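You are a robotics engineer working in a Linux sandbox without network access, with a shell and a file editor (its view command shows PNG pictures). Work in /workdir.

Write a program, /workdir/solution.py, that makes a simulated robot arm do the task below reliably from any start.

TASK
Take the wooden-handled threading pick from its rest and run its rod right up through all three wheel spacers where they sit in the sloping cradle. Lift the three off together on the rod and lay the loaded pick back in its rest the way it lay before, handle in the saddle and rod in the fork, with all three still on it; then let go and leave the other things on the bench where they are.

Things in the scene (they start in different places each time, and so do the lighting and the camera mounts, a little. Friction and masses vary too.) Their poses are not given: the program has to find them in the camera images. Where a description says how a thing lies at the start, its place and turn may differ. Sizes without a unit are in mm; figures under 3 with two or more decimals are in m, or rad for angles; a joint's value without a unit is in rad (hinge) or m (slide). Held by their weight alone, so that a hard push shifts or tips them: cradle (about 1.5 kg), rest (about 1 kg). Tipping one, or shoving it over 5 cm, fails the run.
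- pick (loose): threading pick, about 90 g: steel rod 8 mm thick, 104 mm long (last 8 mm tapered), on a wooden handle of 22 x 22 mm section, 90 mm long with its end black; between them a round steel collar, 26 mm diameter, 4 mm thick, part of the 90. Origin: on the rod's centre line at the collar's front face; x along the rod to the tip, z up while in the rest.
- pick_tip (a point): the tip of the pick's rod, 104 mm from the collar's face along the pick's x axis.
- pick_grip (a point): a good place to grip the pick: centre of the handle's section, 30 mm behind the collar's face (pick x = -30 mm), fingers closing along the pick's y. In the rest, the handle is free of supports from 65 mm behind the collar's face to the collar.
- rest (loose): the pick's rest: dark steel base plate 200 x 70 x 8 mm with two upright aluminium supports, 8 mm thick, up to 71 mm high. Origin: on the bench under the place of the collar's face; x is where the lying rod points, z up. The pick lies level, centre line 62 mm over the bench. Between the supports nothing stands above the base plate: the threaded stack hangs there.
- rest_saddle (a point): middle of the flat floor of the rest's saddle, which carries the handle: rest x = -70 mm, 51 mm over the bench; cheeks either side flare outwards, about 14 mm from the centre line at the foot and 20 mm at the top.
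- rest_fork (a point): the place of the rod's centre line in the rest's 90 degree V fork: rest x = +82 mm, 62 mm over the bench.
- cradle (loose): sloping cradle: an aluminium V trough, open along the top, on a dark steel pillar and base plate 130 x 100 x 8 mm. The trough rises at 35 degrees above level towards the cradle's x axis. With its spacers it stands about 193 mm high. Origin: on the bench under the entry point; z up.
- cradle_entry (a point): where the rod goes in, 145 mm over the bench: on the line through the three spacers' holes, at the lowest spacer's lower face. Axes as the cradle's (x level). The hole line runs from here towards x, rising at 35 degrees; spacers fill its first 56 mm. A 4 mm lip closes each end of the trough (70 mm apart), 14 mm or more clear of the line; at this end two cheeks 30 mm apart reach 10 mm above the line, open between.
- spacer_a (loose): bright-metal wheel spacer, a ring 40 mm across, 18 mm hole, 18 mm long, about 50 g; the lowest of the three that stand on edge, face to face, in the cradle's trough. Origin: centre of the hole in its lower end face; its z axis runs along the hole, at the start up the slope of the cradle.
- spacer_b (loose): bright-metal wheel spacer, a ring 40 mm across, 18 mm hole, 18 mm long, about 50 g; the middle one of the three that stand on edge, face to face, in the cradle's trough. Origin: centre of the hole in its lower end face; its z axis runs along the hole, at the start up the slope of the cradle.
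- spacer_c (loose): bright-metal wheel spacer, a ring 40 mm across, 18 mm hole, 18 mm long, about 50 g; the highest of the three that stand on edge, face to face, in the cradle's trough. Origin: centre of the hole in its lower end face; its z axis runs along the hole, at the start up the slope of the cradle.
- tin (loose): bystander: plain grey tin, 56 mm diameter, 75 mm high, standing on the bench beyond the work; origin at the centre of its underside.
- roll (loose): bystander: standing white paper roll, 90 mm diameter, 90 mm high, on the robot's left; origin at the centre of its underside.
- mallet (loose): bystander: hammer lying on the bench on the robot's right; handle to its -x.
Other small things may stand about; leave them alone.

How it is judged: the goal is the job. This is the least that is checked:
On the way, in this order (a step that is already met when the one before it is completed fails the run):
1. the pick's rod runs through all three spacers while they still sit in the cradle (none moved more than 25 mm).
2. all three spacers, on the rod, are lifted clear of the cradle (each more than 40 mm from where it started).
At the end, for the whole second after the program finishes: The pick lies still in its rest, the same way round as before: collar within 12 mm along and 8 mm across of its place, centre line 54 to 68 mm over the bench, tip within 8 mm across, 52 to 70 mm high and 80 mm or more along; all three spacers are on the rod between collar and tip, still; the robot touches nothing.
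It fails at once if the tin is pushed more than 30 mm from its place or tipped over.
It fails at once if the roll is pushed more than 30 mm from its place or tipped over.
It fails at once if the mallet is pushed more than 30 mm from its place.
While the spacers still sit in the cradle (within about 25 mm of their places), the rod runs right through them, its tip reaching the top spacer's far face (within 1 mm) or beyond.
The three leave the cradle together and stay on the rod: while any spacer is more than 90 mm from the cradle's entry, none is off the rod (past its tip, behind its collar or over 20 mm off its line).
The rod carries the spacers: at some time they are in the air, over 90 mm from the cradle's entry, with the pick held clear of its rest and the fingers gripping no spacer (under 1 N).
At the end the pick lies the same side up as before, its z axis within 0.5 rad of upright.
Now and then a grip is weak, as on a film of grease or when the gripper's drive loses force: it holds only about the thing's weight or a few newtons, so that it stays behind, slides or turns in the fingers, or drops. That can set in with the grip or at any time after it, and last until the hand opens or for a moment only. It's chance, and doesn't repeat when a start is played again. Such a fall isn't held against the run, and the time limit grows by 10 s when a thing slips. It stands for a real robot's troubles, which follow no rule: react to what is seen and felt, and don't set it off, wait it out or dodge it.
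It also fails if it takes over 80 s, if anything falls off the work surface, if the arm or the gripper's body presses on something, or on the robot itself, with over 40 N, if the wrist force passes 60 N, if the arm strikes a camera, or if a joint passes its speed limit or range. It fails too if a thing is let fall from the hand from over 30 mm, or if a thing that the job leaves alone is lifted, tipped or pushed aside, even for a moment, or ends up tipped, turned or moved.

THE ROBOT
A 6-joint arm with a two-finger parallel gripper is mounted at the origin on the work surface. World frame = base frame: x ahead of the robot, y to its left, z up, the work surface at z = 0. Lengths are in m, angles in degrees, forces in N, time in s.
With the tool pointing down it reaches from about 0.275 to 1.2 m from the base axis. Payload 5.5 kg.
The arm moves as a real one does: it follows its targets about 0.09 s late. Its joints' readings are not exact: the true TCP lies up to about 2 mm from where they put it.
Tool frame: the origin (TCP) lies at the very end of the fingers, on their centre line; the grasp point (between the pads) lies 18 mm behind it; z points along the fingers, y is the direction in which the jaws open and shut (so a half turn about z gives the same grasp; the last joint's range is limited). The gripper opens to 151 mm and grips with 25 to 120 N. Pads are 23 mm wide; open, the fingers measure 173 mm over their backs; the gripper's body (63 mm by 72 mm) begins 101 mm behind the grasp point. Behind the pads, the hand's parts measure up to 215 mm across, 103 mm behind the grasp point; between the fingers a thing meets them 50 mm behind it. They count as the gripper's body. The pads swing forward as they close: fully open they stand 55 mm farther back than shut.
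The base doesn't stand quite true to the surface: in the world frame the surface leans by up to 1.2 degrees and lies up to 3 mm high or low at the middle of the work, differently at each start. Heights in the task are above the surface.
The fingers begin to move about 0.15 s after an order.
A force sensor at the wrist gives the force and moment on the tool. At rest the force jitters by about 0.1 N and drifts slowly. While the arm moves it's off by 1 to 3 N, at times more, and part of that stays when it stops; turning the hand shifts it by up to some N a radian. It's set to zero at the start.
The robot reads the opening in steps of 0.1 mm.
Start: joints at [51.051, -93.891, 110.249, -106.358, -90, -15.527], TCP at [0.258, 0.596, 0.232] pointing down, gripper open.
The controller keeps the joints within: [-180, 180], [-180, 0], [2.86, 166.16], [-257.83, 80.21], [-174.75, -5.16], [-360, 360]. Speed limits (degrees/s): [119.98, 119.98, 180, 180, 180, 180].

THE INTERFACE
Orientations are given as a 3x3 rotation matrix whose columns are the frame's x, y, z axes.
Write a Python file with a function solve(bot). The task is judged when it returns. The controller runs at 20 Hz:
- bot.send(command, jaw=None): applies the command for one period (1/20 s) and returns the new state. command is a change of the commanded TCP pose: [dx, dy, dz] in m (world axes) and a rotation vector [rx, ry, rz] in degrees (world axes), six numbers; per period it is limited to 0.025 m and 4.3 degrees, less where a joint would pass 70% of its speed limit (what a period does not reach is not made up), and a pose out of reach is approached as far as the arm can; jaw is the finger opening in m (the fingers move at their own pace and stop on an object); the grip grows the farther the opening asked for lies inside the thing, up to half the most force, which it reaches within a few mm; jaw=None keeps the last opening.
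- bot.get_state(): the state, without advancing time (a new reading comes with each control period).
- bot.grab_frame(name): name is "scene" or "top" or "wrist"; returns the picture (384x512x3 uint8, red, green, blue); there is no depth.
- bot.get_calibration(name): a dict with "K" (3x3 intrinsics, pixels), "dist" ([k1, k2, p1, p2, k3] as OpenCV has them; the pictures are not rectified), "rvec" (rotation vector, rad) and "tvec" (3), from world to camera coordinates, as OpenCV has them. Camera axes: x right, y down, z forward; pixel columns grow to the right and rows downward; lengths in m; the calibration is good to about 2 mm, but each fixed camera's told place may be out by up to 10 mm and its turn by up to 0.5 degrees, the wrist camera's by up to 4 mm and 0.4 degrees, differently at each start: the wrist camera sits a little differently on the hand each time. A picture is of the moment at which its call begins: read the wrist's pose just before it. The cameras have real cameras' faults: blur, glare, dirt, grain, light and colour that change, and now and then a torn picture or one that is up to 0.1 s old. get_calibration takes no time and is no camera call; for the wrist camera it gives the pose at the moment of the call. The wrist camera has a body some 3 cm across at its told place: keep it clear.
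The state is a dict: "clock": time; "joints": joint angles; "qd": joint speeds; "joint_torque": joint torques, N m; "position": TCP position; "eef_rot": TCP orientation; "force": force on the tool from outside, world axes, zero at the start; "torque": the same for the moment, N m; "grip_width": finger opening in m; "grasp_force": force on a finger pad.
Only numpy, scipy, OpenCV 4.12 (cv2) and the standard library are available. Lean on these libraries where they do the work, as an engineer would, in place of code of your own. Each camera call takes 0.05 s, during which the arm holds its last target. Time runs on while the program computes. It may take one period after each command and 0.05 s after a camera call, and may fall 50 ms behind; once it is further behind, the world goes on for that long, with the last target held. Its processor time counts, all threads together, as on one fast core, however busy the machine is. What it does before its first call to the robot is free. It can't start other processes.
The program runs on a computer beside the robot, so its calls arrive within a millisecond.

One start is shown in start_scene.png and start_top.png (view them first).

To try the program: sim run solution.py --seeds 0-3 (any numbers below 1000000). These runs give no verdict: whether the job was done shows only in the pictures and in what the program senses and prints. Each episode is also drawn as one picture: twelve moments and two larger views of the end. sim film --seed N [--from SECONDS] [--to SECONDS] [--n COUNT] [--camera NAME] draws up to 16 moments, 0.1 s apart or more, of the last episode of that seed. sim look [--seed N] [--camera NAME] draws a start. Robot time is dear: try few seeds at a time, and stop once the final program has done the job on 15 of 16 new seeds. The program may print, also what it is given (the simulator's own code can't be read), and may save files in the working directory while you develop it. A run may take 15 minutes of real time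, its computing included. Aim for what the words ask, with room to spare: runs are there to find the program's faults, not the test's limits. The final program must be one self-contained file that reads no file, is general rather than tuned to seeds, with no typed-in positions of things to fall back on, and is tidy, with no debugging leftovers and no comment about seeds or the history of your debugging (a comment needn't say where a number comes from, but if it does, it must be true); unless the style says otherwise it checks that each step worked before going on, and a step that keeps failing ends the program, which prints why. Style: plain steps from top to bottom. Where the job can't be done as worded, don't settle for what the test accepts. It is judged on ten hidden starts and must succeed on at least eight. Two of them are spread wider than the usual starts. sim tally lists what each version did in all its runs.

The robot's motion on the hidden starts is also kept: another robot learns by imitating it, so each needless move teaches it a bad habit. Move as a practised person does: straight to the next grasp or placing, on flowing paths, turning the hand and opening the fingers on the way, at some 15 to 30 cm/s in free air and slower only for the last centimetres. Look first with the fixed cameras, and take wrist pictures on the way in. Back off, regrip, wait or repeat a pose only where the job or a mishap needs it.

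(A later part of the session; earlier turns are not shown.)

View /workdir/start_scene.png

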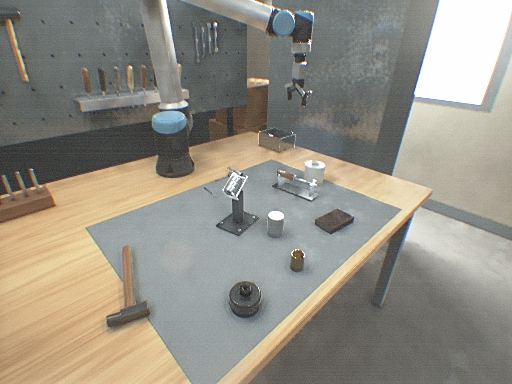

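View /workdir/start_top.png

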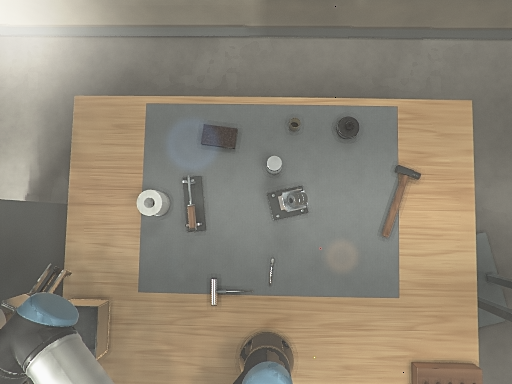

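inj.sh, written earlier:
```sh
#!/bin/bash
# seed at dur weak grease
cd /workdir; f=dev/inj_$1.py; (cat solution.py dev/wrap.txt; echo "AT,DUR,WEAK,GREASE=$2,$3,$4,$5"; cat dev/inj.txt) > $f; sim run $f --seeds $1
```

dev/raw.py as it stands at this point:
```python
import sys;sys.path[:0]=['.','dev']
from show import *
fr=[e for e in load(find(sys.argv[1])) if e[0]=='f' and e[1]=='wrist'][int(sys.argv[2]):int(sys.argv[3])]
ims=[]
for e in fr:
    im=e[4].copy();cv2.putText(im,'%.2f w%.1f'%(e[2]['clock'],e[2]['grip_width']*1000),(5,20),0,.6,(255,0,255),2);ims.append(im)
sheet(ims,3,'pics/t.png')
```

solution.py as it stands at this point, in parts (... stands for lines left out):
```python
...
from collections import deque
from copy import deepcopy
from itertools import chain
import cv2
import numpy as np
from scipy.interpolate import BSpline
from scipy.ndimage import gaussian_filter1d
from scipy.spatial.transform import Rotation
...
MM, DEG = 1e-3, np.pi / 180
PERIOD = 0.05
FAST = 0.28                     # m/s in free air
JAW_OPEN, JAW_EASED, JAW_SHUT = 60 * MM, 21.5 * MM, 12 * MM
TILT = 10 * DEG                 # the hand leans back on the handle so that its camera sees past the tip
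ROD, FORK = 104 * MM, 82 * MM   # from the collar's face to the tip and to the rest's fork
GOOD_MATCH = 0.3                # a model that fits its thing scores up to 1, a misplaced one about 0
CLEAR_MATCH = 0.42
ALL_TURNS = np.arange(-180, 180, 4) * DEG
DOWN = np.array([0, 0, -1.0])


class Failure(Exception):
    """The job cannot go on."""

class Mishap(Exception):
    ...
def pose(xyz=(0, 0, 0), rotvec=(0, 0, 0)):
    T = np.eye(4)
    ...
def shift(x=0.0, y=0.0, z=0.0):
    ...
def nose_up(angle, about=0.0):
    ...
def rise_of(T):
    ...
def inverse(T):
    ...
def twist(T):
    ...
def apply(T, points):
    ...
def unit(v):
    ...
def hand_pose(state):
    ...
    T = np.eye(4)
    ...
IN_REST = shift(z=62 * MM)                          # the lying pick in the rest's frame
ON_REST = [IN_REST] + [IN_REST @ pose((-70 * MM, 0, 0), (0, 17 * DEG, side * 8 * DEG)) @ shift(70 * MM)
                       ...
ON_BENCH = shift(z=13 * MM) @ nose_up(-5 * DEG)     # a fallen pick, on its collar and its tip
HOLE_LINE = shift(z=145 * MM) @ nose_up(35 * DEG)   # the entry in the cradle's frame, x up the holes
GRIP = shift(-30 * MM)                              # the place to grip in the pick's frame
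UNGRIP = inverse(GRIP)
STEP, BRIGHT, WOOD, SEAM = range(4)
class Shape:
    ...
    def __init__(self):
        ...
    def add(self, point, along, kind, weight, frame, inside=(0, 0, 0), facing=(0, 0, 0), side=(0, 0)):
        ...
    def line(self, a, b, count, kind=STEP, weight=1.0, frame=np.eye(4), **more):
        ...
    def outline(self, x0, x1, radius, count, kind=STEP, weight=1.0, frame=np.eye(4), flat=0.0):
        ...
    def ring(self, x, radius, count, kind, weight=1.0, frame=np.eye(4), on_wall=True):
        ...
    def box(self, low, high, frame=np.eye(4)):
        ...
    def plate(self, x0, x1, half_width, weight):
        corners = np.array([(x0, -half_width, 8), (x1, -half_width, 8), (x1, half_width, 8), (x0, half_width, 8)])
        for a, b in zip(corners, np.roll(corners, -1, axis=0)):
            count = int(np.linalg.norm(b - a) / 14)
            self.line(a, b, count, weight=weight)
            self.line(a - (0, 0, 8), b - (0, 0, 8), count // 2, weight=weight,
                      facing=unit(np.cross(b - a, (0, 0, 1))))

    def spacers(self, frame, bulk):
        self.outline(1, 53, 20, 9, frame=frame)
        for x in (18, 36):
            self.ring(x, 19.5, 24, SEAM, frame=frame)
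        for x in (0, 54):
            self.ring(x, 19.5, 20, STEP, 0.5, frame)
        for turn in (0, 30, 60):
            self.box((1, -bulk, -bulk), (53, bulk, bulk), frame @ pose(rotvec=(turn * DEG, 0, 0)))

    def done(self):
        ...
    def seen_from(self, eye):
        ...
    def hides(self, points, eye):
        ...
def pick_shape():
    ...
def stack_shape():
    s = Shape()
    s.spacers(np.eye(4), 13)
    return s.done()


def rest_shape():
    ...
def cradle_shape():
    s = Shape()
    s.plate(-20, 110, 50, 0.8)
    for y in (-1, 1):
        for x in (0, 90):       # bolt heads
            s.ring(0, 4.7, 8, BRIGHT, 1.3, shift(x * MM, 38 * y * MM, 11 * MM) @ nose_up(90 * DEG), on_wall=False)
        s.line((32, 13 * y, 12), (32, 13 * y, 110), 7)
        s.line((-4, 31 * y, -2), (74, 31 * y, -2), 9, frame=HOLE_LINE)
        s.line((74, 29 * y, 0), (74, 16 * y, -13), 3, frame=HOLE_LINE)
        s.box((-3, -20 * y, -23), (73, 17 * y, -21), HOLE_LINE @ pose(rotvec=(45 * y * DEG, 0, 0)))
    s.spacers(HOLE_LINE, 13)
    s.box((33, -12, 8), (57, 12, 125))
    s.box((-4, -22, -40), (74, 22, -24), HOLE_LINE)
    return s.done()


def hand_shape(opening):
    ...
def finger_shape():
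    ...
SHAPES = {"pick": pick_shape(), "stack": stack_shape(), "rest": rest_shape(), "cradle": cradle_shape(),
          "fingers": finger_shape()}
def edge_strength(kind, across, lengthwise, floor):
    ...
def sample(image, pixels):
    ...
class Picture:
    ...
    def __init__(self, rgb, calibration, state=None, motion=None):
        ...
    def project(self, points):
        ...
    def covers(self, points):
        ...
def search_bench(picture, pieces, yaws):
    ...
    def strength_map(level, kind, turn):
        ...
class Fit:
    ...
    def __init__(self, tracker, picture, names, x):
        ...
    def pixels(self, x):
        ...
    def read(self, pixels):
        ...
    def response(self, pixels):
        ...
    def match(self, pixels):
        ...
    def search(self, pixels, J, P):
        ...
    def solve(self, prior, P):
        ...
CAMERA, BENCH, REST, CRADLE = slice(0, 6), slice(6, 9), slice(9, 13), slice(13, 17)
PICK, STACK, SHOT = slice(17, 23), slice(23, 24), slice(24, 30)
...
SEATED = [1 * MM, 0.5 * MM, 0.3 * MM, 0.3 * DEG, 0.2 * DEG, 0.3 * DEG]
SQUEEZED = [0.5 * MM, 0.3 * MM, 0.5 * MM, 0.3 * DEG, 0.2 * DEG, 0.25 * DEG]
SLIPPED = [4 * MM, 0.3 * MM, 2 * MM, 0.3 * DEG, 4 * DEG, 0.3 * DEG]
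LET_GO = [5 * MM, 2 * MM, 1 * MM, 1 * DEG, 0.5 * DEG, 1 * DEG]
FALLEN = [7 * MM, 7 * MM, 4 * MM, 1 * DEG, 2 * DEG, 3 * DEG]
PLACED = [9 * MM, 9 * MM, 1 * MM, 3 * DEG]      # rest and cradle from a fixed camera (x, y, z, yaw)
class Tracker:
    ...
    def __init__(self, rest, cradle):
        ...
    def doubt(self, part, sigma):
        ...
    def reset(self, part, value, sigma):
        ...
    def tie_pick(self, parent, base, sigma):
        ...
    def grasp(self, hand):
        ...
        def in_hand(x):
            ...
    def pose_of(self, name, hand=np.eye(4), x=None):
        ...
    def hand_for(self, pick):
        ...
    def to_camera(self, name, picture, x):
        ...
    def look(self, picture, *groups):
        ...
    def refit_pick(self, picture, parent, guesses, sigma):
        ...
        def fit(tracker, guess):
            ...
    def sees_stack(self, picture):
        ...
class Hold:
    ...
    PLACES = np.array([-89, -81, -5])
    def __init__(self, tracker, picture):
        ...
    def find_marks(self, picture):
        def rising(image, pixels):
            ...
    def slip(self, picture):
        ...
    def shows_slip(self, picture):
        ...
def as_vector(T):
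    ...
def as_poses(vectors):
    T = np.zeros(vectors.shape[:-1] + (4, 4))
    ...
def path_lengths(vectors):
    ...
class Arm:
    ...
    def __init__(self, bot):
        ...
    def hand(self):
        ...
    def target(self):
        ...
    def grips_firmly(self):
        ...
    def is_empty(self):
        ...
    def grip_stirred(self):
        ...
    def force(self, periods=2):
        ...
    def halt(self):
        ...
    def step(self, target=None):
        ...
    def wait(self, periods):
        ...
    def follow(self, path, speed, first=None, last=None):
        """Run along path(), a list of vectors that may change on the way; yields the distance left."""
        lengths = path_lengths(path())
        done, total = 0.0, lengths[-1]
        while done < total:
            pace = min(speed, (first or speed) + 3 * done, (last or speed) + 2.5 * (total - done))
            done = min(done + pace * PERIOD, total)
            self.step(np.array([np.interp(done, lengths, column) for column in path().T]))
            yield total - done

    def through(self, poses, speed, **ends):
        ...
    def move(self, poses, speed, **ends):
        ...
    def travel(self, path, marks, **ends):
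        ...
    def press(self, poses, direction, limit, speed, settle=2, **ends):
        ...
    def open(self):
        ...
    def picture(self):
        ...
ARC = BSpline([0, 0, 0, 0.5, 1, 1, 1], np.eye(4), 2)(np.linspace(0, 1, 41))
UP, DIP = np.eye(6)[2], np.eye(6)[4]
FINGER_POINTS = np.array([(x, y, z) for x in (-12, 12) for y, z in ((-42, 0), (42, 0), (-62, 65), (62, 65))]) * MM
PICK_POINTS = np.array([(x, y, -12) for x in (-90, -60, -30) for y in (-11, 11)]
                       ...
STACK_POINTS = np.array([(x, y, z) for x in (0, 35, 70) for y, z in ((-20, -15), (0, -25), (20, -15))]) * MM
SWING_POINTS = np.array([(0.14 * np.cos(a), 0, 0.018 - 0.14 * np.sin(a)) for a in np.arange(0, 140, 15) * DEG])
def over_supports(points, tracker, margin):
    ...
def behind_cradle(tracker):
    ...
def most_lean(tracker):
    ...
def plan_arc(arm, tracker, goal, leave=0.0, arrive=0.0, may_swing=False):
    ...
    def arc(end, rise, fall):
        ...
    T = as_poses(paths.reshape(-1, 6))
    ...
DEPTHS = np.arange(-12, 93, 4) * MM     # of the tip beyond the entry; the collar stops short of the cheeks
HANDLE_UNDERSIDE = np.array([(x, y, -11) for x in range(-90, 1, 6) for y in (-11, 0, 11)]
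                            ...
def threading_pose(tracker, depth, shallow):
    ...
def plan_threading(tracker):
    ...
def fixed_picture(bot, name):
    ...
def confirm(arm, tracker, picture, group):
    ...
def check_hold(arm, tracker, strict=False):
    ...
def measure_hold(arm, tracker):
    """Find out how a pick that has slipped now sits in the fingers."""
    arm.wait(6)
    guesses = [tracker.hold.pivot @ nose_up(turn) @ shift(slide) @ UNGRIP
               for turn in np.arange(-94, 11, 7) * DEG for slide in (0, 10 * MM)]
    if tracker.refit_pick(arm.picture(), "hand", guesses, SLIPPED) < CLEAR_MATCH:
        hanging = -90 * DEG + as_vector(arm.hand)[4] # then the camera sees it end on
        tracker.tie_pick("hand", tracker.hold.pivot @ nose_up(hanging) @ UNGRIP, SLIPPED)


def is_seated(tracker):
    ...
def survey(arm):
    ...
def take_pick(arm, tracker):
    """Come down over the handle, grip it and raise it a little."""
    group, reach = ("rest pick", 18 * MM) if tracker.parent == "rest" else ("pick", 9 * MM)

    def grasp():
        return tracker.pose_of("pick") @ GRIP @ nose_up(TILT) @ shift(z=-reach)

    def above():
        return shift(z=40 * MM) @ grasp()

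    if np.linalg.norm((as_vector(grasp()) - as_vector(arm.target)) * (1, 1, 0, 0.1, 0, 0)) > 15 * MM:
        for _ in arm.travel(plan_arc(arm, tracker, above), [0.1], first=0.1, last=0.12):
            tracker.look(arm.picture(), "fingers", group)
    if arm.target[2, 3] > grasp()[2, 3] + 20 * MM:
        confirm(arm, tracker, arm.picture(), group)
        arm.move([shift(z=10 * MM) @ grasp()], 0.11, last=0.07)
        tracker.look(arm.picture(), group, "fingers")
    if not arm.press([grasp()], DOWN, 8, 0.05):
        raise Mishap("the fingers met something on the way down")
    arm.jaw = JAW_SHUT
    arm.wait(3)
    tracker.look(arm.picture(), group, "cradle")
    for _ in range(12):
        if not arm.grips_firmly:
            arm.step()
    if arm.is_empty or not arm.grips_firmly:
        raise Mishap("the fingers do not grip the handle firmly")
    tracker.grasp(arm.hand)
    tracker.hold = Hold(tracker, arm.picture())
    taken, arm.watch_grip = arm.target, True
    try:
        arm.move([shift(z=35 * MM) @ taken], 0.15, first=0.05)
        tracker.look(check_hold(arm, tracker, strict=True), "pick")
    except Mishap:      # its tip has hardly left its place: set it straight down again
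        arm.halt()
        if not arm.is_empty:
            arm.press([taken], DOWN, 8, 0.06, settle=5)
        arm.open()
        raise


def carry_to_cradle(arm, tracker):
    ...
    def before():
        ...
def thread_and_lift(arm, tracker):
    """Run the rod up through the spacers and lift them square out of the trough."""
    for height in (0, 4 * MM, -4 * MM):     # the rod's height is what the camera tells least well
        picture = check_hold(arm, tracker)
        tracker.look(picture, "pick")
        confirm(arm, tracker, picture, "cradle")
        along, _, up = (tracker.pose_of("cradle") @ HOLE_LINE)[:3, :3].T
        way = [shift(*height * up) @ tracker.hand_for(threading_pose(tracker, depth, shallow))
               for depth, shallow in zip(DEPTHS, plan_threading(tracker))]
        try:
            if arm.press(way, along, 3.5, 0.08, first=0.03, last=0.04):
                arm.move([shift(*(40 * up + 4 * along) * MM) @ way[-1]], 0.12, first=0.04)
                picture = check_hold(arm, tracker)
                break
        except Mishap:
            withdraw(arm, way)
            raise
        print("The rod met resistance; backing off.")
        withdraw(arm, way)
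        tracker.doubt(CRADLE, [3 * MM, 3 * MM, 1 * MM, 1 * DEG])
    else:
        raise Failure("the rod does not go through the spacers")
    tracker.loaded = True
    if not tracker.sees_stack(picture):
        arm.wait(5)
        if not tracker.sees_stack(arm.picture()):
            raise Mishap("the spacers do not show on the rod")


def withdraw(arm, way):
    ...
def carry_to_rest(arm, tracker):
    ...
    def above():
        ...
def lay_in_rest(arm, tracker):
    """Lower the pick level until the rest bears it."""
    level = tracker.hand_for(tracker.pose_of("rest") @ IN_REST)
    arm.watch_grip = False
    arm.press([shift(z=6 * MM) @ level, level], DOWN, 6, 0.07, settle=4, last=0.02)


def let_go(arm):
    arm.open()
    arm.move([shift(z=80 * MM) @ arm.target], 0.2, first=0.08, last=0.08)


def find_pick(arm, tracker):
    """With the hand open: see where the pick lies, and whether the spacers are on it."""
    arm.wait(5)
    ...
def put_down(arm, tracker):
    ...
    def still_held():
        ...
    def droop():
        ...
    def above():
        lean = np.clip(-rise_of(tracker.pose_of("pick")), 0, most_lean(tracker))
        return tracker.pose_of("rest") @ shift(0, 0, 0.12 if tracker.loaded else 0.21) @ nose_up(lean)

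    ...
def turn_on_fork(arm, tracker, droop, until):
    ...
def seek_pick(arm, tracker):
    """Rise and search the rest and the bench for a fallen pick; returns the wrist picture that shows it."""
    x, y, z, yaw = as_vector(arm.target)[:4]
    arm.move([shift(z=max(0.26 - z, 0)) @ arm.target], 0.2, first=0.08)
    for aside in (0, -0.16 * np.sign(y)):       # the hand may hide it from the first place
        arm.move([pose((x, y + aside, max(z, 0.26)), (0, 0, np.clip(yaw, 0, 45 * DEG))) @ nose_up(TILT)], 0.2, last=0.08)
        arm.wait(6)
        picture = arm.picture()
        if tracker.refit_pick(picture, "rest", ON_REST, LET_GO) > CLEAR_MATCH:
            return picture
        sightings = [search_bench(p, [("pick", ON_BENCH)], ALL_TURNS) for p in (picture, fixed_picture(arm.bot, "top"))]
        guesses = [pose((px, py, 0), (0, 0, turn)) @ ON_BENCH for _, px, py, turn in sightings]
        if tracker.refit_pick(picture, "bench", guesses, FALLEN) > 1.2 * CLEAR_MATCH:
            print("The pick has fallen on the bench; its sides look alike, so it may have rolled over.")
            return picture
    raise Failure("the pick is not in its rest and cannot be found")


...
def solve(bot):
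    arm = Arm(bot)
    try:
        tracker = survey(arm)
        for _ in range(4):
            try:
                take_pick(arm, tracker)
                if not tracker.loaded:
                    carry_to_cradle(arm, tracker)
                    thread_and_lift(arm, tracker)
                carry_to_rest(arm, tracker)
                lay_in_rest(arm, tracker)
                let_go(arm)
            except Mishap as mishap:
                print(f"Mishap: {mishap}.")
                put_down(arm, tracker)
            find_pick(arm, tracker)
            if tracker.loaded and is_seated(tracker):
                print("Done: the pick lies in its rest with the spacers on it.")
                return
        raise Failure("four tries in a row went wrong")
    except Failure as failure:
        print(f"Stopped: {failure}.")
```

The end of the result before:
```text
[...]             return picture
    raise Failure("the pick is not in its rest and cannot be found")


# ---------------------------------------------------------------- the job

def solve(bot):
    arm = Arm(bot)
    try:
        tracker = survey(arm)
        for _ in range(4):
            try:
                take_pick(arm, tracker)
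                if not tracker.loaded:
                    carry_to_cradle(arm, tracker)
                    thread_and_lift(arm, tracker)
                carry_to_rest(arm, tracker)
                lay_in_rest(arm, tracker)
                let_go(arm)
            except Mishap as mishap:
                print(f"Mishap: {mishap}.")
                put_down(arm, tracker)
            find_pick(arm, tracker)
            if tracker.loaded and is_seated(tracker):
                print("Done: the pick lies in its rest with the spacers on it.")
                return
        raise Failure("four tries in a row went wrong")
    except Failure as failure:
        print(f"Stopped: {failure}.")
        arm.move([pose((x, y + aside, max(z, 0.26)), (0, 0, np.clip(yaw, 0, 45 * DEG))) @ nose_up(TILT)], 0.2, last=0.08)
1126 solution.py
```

```bash
cd /workdir; python3 - <<'E'
s=open('solution.py').read()
s=s.replace('''        except Mishap:
            withdraw(arm, way)
            raise''','''        except Mishap:
            if not arm.is_empty:
                withdraw(arm, way)
            raise''')
s=s.replace('''SLIPPED) < CLEAR_MATCH:
        hanging = -90 * DEG + as_vector(arm.hand)[4] # then the camera sees it end on
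''','''SLIPPED) < CLEAR_MATCH and not tracker.loaded:
        hanging = -90 * DEG + as_vector(arm.hand)[4]        # the camera sees little of a pick that hangs straight down
''')
s=s.replace('''lean = np.clip(-rise_of(tracker.pose_of("pick")), 0, most_lean(tracker))''','''lean = np.clip(6 * DEG - rise_of(tracker.pose_of("pick")), 0, most_lean(tracker))''')
s=s.replace('''        arm.move([pose((x, y + aside, max(z, 0.26)), (0, 0, np.clip(yaw, 0, 45 * DEG))) @ nose_up(TILT)], 0.2, last=0.08)
''','''        lookout = pose((x, y + aside, max(z, 0.26)), (0, 0, np.clip(yaw, 0, 45 * DEG))) @ nose_up(TILT)
        arm.move([lookout], 0.2, last=0.08)
''')
s=s.replace('''        sightings = [search_bench(p, [("pick", ON_BENCH)], ALL_TURNS) for p in (picture, fixed_picture(arm.bot, "top"))]
''','''        views = picture, fixed_picture(arm.bot, "top")
        sightings = [search_bench(view, [("pick", ON_BENCH)], ALL_TURNS) for view in views]
''')
s=s.replace("s.spacers(np.eye(4), 13)","s.spacers(np.eye(4))").replace("s.spacers(HOLE_LINE, 13)","s.spacers(HOLE_LINE)").replace("def spacers(self, frame, bulk):","def spacers(self, frame):").replace("(1, -bulk, -bulk), (53, bulk, bulk)","(1, -13, -13), (53, 13, 13)")
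s=s.replace('''def let_go(arm):
''','''def let_go(arm):
    """Open the fingers and draw the hand straight up."""
''')
s=s.replace("CLEAR_MATCH = 0.42\n","CLEAR_MATCH = 0.42              # asked for where many poses are tried, so that one may fit by chance\n")
s=s.replace('''        """Run along path(), a list of vectors that may change on the way; yields the distance left."""''','''        """Run along path(), a list of vectors that may change on the way; yields the distance left.

        first and last are the speeds at its two ends.
        """''')
s=s.replace('raise Failure("four tries in a row went wrong")','raise Failure("four tries in a row went wrong")')
open('solution.py','w').write(s)
E
dev/inj.sh 13 7.2 0.12 0.0217 1; dev/inj.sh 14 4.6 99 0.0219 0
```

```text
seed 13: ran (19.47 s, 0.97 s of it while the program computed)
  peaks (forces smoothed over 0.04 s; joint_speed as a share of its limit): {'wrist_N': 7.39, 'joint_speed': 0.36}
  printed:
    /workdir/data/run_1799219967156155039.pkl
    injection over 12.4417 [(60.0, 19.5), (60.0, 19.5), (60.0, 19.5)]
    Mishap: the pick has moved in the fingers.
    13.1 hold [-1.2 -0.1 16.6] -22.9 p0.79
    15.3 hold [-1.1 -0.  16.9] -23.1 p0.83
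    18.1 found rest [ 0.48  -0.107  0.064 -0.353  0.008 -0.006] ['p0.57', 'p0.81', 's0.71']
    Done: the pick lies in its rest with the spacers on it.
    [(5.5, 0.0, -0.0, -0.0), (6.2, -0.0, 0.0, 0.0), (7.4, -0.2, 0.8, -0.5), (8.0, 0.1, 0.4, -0.2), (8.3, 0.0, 0.3, -0.2), (10.9, -0.1, 0.2, 0.1), (12.5, -0.5, 0.2, -0.8), (12.6, -3.1, -2.9, 0.4), (12.7, -3.6, -3.2, 0.7), (12.7, -3.6, -3.2, 0.6)]
    f0.94 rp0.75 rp0.81 rp0.78 f0.96 rp0.82 c0.00 p0.91 c0.80 p0.77 c0.86 p0.75 c0.85 p0.82 p0.81 c0.82 s0.30 p0.32 p0.24 p0.31 p0.32 p0.28 p0.38 p0.34 p0.36 p0.38 p0.34 p0.30 p0.41 p0.42 p0.50 p0.51 p0.53 p0.60 p0.59 p0.66 p0.75 p0.66 p0.69 p0.77 p0.79 p0.69 p0.65 p0.64 p0.50 p0.52 p0.52 p0.79 p0.41 p0.34 p0.39 p0.38 p0.31 p0.43 p0.39 p0.26 p0.37 p0.46 p0.36 p0.33 p0.54 p0.57 p0.59 p0.59 p0.77 p0.76 p0.79 p0.79 p0.78 p0.82
seed 13 drawn, picture: /workdir/pics/film_30_13.png
1 run
seed 14: ran (38.28 s, 1.48 s of it while the program computed)
  peaks (forces smoothed over 0.04 s; joint_speed as a share of its limit): {'wrist_N': 8.83, 'joint_speed': 0.38}
  printed:
    /workdir/data/run_1799220039579293461.pkl
    Mishap: the grip has lost its force.
    12.9 hold [-5.4  0.3 19.5] -70.4 p0.54
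    18.0 hold [-4.4  0.3 25.5] -90.9 p0.54
    21.4 hold [-4.8  0.  18. ] -52.0 p0.70
    injection over 22.7667 [(59.9, 19.7), (59.9, 19.7), (59.9, 19.7), (5.7, 21.9), (2.3, 21.9), (2.3, 21.9), (2.3, 21.9), (2.3, 21.9), (2.3, 21.9), (2.4, 21.9), (2.4, 21.9), (2.4, 21.9), (2.4, 21.9), (2.4, 21.9)]
    24.0 found rest [ 0.504 -0.271  0.062  0.145 -0.007 -0.002] ['p0.56', 'p0.47', 'p0.83']
    36.9 found rest [ 0.504 -0.273  0.062  0.149 -0.01  -0.012] ['p0.53', 'p0.79', 's0.66']
    Done: the pick lies in its rest with the spacers on it.
    [(6.0, 0.1, -0.0, -0.1), (6.7, -0.2, -0.1, -0.4), (7.9, -0.6, 0.5, -0.5), (8.5, -0.0, -0.0, -0.3), (8.8, -0.0, 0.0, -0.4), (26.5, -0.0, 0.0, 0.1), (27.2, 0.2, 0.1, -0.3), (28.4, 0.1, 0.6, -0.3), (28.9, 0.1, 0.3, -0.2), (29.3, 0.1, 0.3, -0.3), (31.9, -0.1, 0.4, -0.0), (34.7, -0.2, 0.1, -0.3)]
    f0.96 rp0.87 rp0.74 rp0.74 f0.82 rp0.73 c0.00 p0.75 c0.00 p0.66 c0.76 p0.69 c0.81 p0.74 p0.74 c0.82 p0.40 p0.46 p0.33 p0.39 p0.49 p0.38 p0.46 p0.38 p0.53 p0.36 p0.54 p0.34 p0.31 p0.30 p0.32 p0.28 p0.29 p0.20 p0.25 p0.23 p0.33 p0.24 p0.33 p0.23 p0.31 p0.23 p0.43 p0.25 p0.43 p0.42 p0.54 p0.54 p0.42 p0.50 p0.42 p0.49 p0.20 p0.19 p0.18 p0.19 p0.20 p0.19 p0.18 p0.21 p0.21 p0.08 p0.21 p0.10 p0.26 p0.12 p0.24 p0.10 p0.25 p0.11
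seed 14 drawn, picture: /workdir/pics/film_31_14.png
1 run
```

```bash
cd /workdir; python3 -m pyflakes solution.py 2>/dev/null; awk 'length>120' solution.py; sim run solution.py --seeds 5000-5007
```

```text
seed 5000: ran (17.64 s, 0.69 s of it while the program computed)
  peaks (forces smoothed over 0.04 s; joint_speed as a share of its limit): {'wrist_N': 8.3, 'joint_speed': 0.4}
  printed:
    Done: the pick lies in its rest with the spacers on it.
seed 5001: ran (17.22 s, 0.72 s of it while the program computed)
  peaks (forces smoothed over 0.04 s; joint_speed as a share of its limit): {'wrist_N': 5.81, 'joint_speed': 0.39}
  printed:
    Done: the pick lies in its rest with the spacers on it.
seed 5002: ran (17.55 s, 0.7 s of it while the program computed)
  peaks (forces smoothed over 0.04 s; joint_speed as a share of its limit): {'wrist_N': 6.16, 'joint_speed': 0.44}
  printed:
    Done: the pick lies in its rest with the spacers on it.
seed 5003: ran (17.49 s, 0.59 s of it while the program computed)
  peaks (forces smoothed over 0.04 s; joint_speed as a share of its limit): {'wrist_N': 7.92, 'joint_speed': 0.47}
  printed:
    Done: the pick lies in its rest with the spacers on it.
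seed 5004: ran (18.31 s, 0.91 s of it while the program computed)
  peaks (forces smoothed over 0.04 s; joint_speed as a share of its limit): {'wrist_N': 8.87, 'joint_speed': 0.34}
  printed:
    Done: the pick lies in its rest with the spacers on it.
seed 5005: ran (17.6 s, 0.75 s of it while the program computed)
  peaks (forces smoothed over 0.04 s; joint_speed as a share of its limit): {'wrist_N': 7.65, 'joint_speed': 0.4}
  printed:
    Done: the pick lies in its rest with the spacers on it.
seed 5006: ran (17.86 s, 0.61 s of it while the program computed)
  peaks (forces smoothed over 0.04 s; joint_speed as a share of its limit): {'wrist_N': 8.59, 'joint_speed': 0.45}
  printed:
    Done: the pick lies in its rest with the spacers on it.
seed 5007: ran (16.39 s, 0.54 s of it while the program computed)
  peaks (forces smoothed over 0.04 s; joint_speed as a share of its limit): {'wrist_N': 7.87, 'joint_speed': 0.43}
  printed:
    Done: the pick lies in its rest with the spacers on it.
seed 5000 drawn, picture: /workdir/pics/film_39_5000.png
seed 5001 drawn, picture: /workdir/pics/film_39_5001.png
seed 5002 drawn, picture: /workdir/pics/film_39_5002.png
seed 5003 drawn, picture: /workdir/pics/film_39_5003.png
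seed 5004 drawn, picture: /workdir/pics/film_39_5004.png
seed 5005 drawn, picture: /workdir/pics/film_39_5005.png
seed 5006 drawn, picture: /workdir/pics/film_39_5006.png
seed 5007 drawn, picture: /workdir/pics/film_39_5007.png
8 run
```

```bash
cd /workdir; sim run solution.py --seeds 5008-5015 | grep -v drawn; sim tally | tail -3; cat > dev/ends.py <<'E'
import glob,cv2,numpy as np,re
fs=sorted(glob.glob('pics/film_*_50??.png'),key=lambda f:f[-8:]);t=[]
for f in fs:
    im=cv2.imread(f)[-450:];a=cv2.resize(im[130:290,250:360],None,fx=2,fy=2,interpolation=cv2.INTER_CUBIC);b=im[90:410,740:1080]
    c=np.hstack([a,b]);cv2.putText(c,f[-8:-4],(4,18),0,.6,(0,255,255),2);t.append(c)
cv2.imwrite('pics/t.png',np.vstack([np.hstack(t[i:i+4]) for i in range(0,16,4)]))
E
python3 dev/ends.py
```

View /workdir/pics/t.png

```text
seed 5008: ran (18.37 s, 0.62 s of it while the program computed)
  peaks (forces smoothed over 0.04 s; joint_speed as a share of its limit): {'wrist_N': 7.34, 'joint_speed': 0.45}
  printed:
    Done: the pick lies in its rest with the spacers on it.
seed 5009: ran (19.0 s, 0.55 s of it while the program computed)
  peaks (forces smoothed over 0.04 s; joint_speed as a share of its limit): {'wrist_N': 8.91, 'joint_speed': 0.37}
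  printed:
    Mishap: the grip has lost its force.
    Done: the pick lies in its rest with the spacers on it.
seed 5010: ran (17.02 s, 0.57 s of it while the program computed)
  peaks (forces smoothed over 0.04 s; joint_speed as a share of its limit): {'wrist_N': 7.78, 'joint_speed': 0.35}
  printed:
    Done: the pick lies in its rest with the spacers on it.
seed 5011: ran (17.04 s, 0.64 s of it while the program computed)
  peaks (forces smoothed over 0.04 s; joint_speed as a share of its limit): {'wrist_N': 7.68, 'joint_speed': 0.46}
  printed:
    Done: the pick lies in its rest with the spacers on it.
seed 5012: ran (17.23 s, 0.33 s of it while the program computed)
  peaks (forces smoothed over 0.04 s; joint_speed as a share of its limit): {'wrist_N': 7.12, 'joint_speed': 0.42}
  printed:
    Done: the pick lies in its rest with the spacers on it.
seed 5013: ran (19.06 s, 0.36 s of it while the program computed)
  peaks (forces smoothed over 0.04 s; joint_speed as a share of its limit): {'wrist_N': 6.41, 'joint_speed': 0.5}
  printed:
    Mishap: the grip has lost its force.
    Done: the pick lies in its rest with the spacers on it.
seed 5014: ran (18.46 s, 0.71 s of it while the program computed)
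  peaks (forces smoothed over 0.04 s; joint_speed as a share of its limit): {'wrist_N': 6.7, 'joint_speed': 0.45}
  printed:
    Done: the pick lies in its rest with the spacers on it.
seed 5015: ran (17.07 s, 0.62 s of it while the program computed)
  peaks (forces smoothed over 0.04 s; joint_speed as a share of its limit): {'wrist_N': 8.73, 'joint_speed': 0.44}
  printed:
    Done: the pick lies in its rest with the spacers on it.
8 run
version 15, dev/inj_13.py: 1 runs, on seeds 13; peak wrist force 7 N, highest fall 5 mm, largest shift of a thing to be left alone 0 mm
version 16, dev/inj_14.py: 1 runs, on seeds 14; peak wrist force 9 N, highest fall 1 mm, largest shift of a thing to be left alone 0 mm
version 17, solution.py as it stands: 16 runs, on seeds 5000-5015; peak wrist force 9 N, highest fall 2 mm, largest shift of a thing to be left alone 0 mm
```

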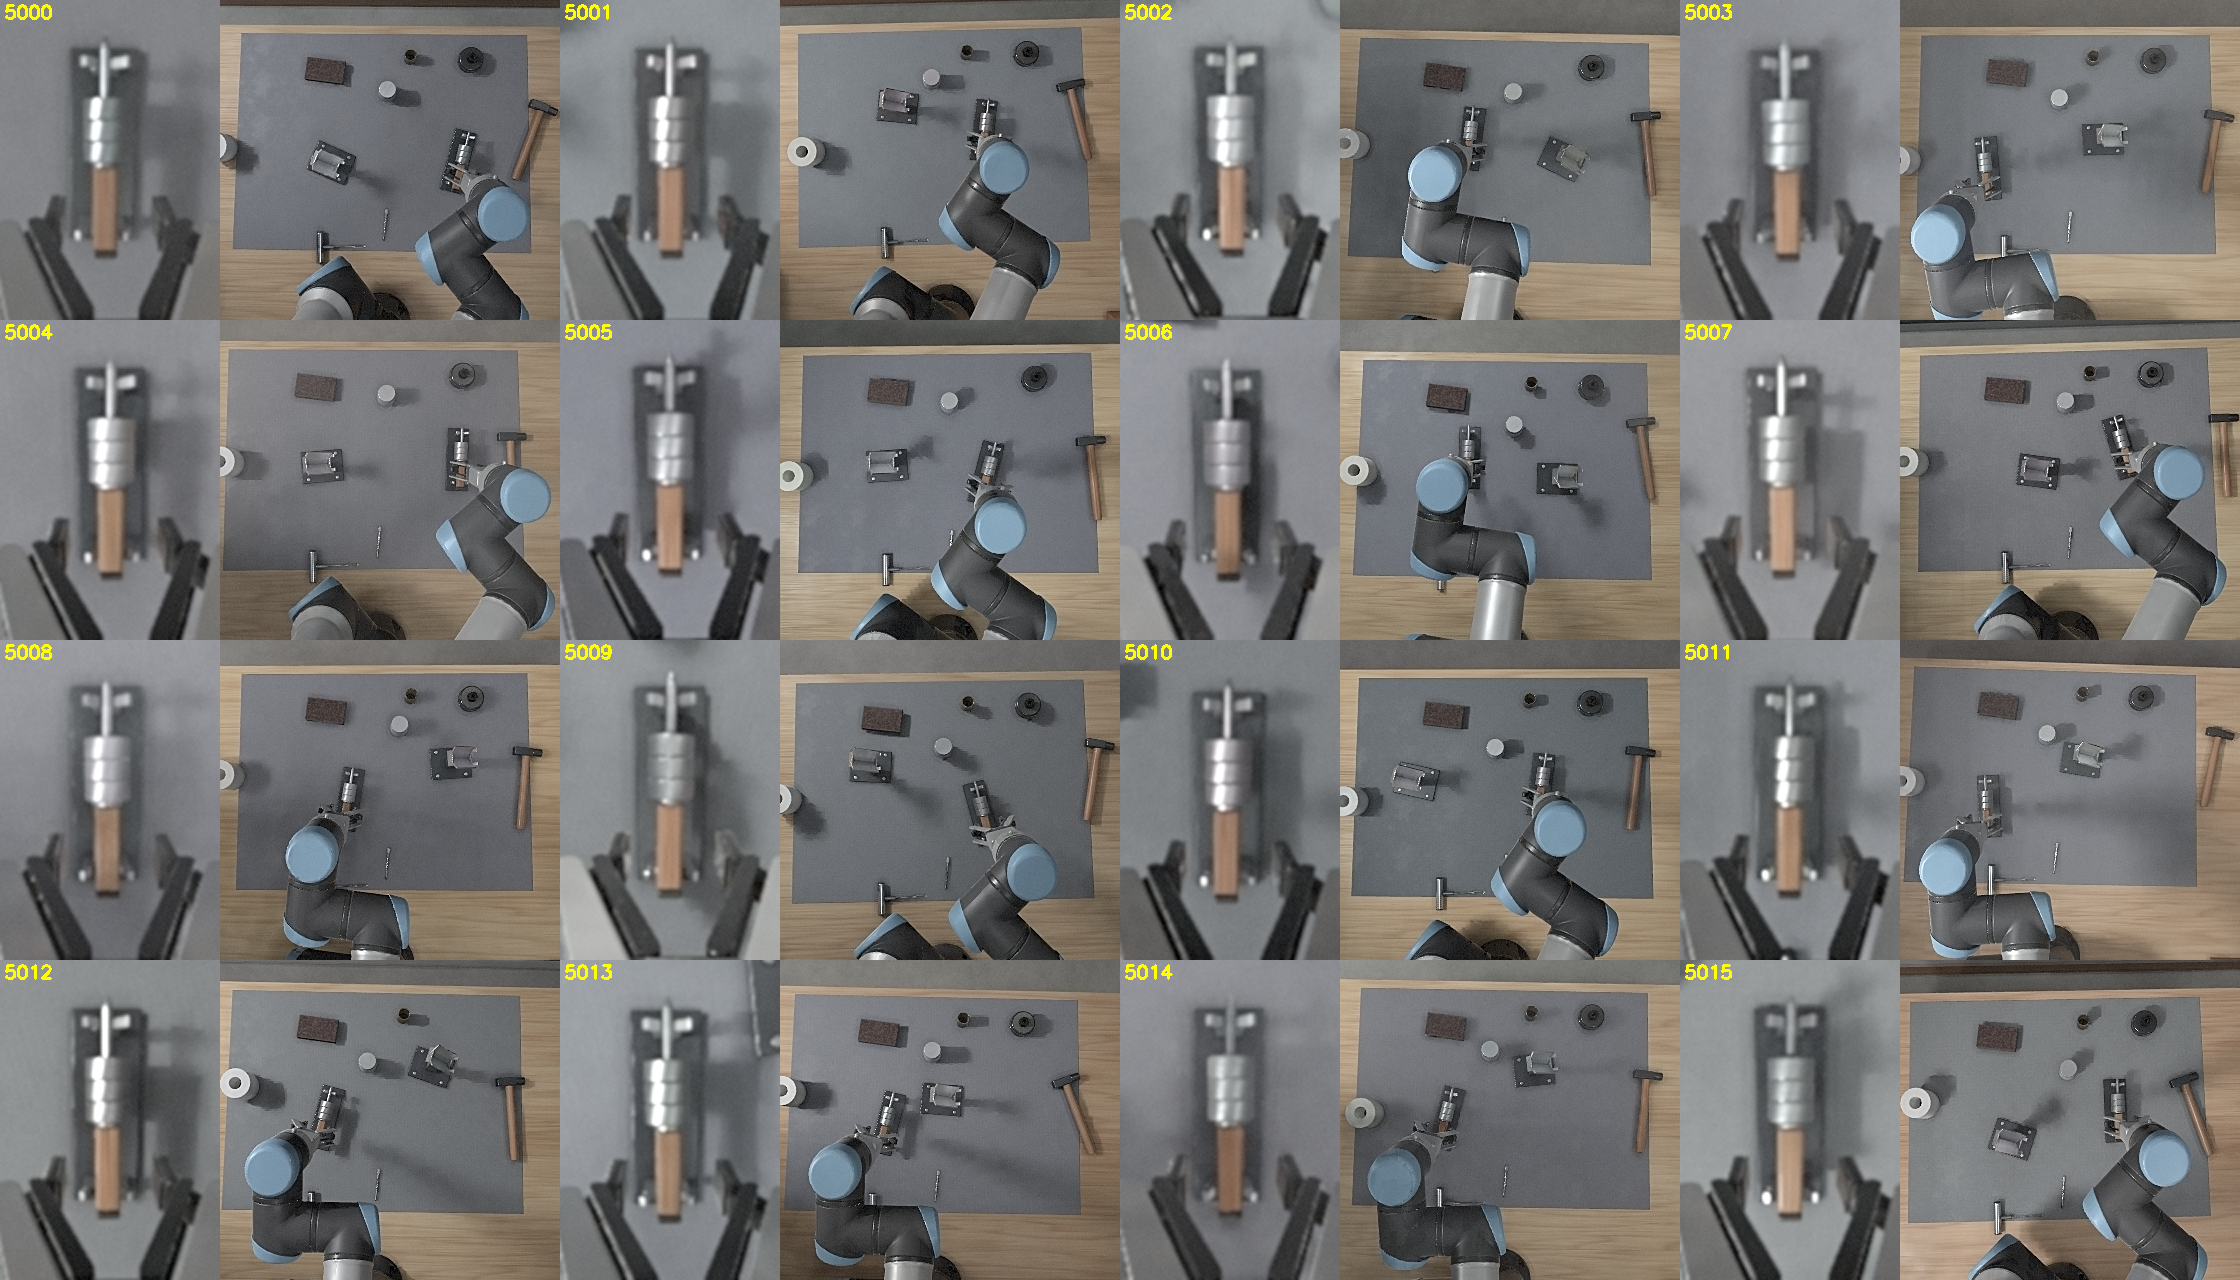

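```bash
cd /workdir; sim tally; grep -nE "open\(['\"]|pickle|seed|debug|TODO|^import|^from" solution.py; sim film --seed 5009 --from 4 --to 9 --n 16 --camera wrist; sim film --seed 5013 --from 3.5 --to 8.5 --n 16 --camera wrist; python3 - <<'E'
import glob,cv2,numpy as np
ims=[cv2.imread(sorted(glob.glob(f'/workdir/pics/part_*_{s}.png'))[-1]) for s in (5009,5013)]
cv2.imwrite('/workdir/pics/t.png',np.vstack(ims))
E
```

View /workdir/pics/t.png

```text
versions 1-5: 10 runs
version 6, dev/run.py: 4 runs, on seeds 2-5; peak wrist force 9 N, highest fall 2 mm, largest shift of a thing to be left alone 0 mm
version 7, dev/inj_6.py: 1 runs, on seeds 6; peak wrist force 8 N, highest fall 1 mm, largest shift of a thing to be left alone 0 mm
version 8, dev/inj_7.py: 1 runs, on seeds 7; peak wrist force 7 N, highest fall 1 mm, largest shift of a thing to be left alone 0 mm
version 9, dev/inj_8.py: 1 runs, on seeds 8; peak wrist force 15 N, highest fall 0 mm, largest shift of a thing to be left alone 314 mm
version 10, dev/inj_9.py: 1 runs, on seeds 9; peak wrist force 10 N, highest fall 2 mm, largest shift of a thing to be left alone 0 mm
version 11, dev/inj_10.py: 1 runs, on seeds 10; peak wrist force 14 N, highest fall 131 mm, largest shift of a thing to be left alone 0 mm
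version 12, dev/inj_8.py: 1 runs, on seeds 8; peak wrist force 22 N, highest fall 2 mm, largest shift of a thing to be left alone 8 mm
version 13, dev/inj_12.py: 1 runs, on seeds 12; peak wrist force 31 N, highest fall 1 mm, largest shift of a thing to be left alone 0 mm
version 14, dev/run.py: 8 runs, on seeds 200-207; peak wrist force 8 N, highest fall 9 mm, largest shift of a thing to be left alone 0 mm
version 15, dev/inj_13.py: 1 runs, on seeds 13; peak wrist force 7 N, highest fall 5 mm, largest shift of a thing to be left alone 0 mm
version 16, dev/inj_14.py: 1 runs, on seeds 14; peak wrist force 9 N, highest fall 1 mm, largest shift of a thing to be left alone 0 mm
version 17, solution.py as it stands: 16 runs, on seeds 5000-5015; peak wrist force 9 N, highest fall 2 mm, largest shift of a thing to be left alone 0 mm
8:from collections import deque
9:from copy import deepcopy
10:from itertools import chain
12:import cv2
13:import numpy as np
14:from scipy.interpolate import BSpline
15:from scipy.ndimage import gaussian_filter1d
16:from scipy.spatial.transform import Rotation
picture: /workdir/pics/part_1_5009.png
picture: /workdir/pics/part_2_5013.png
```

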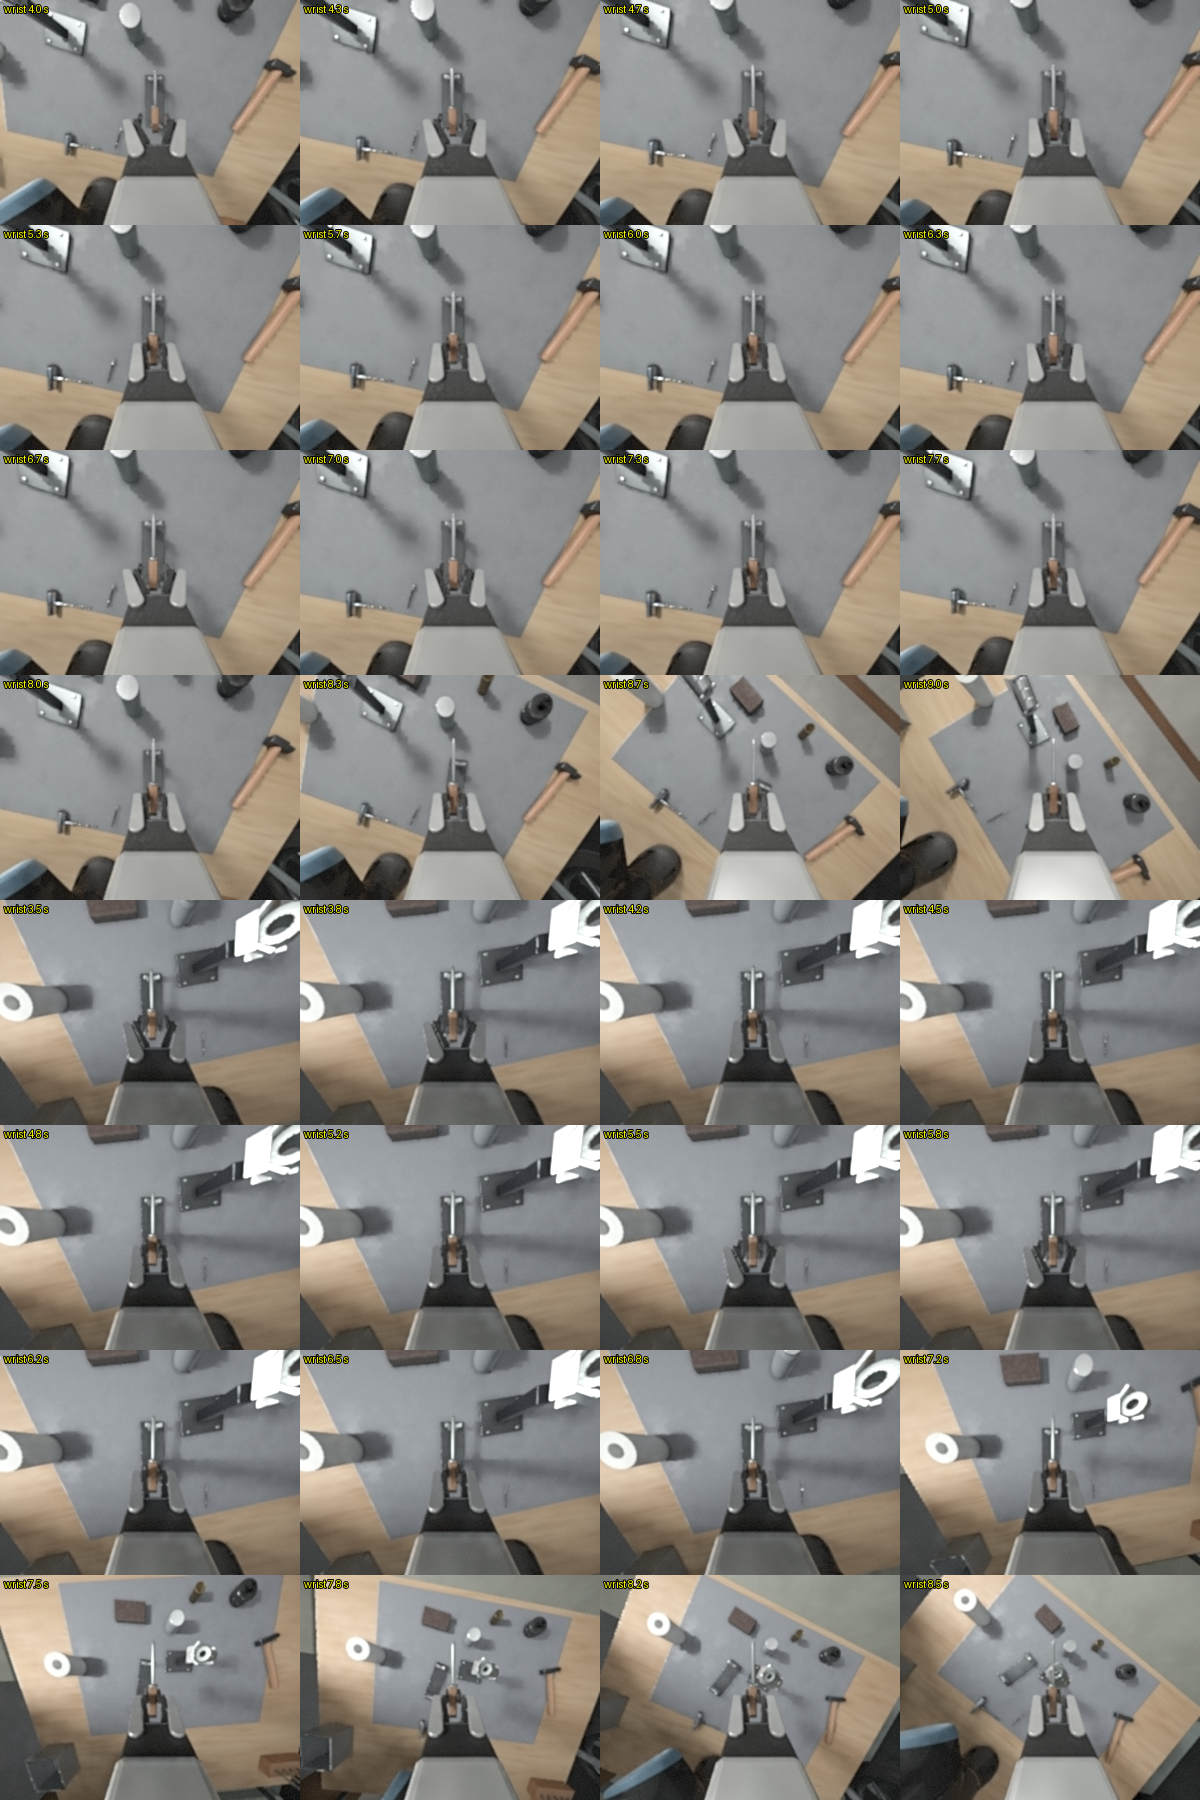

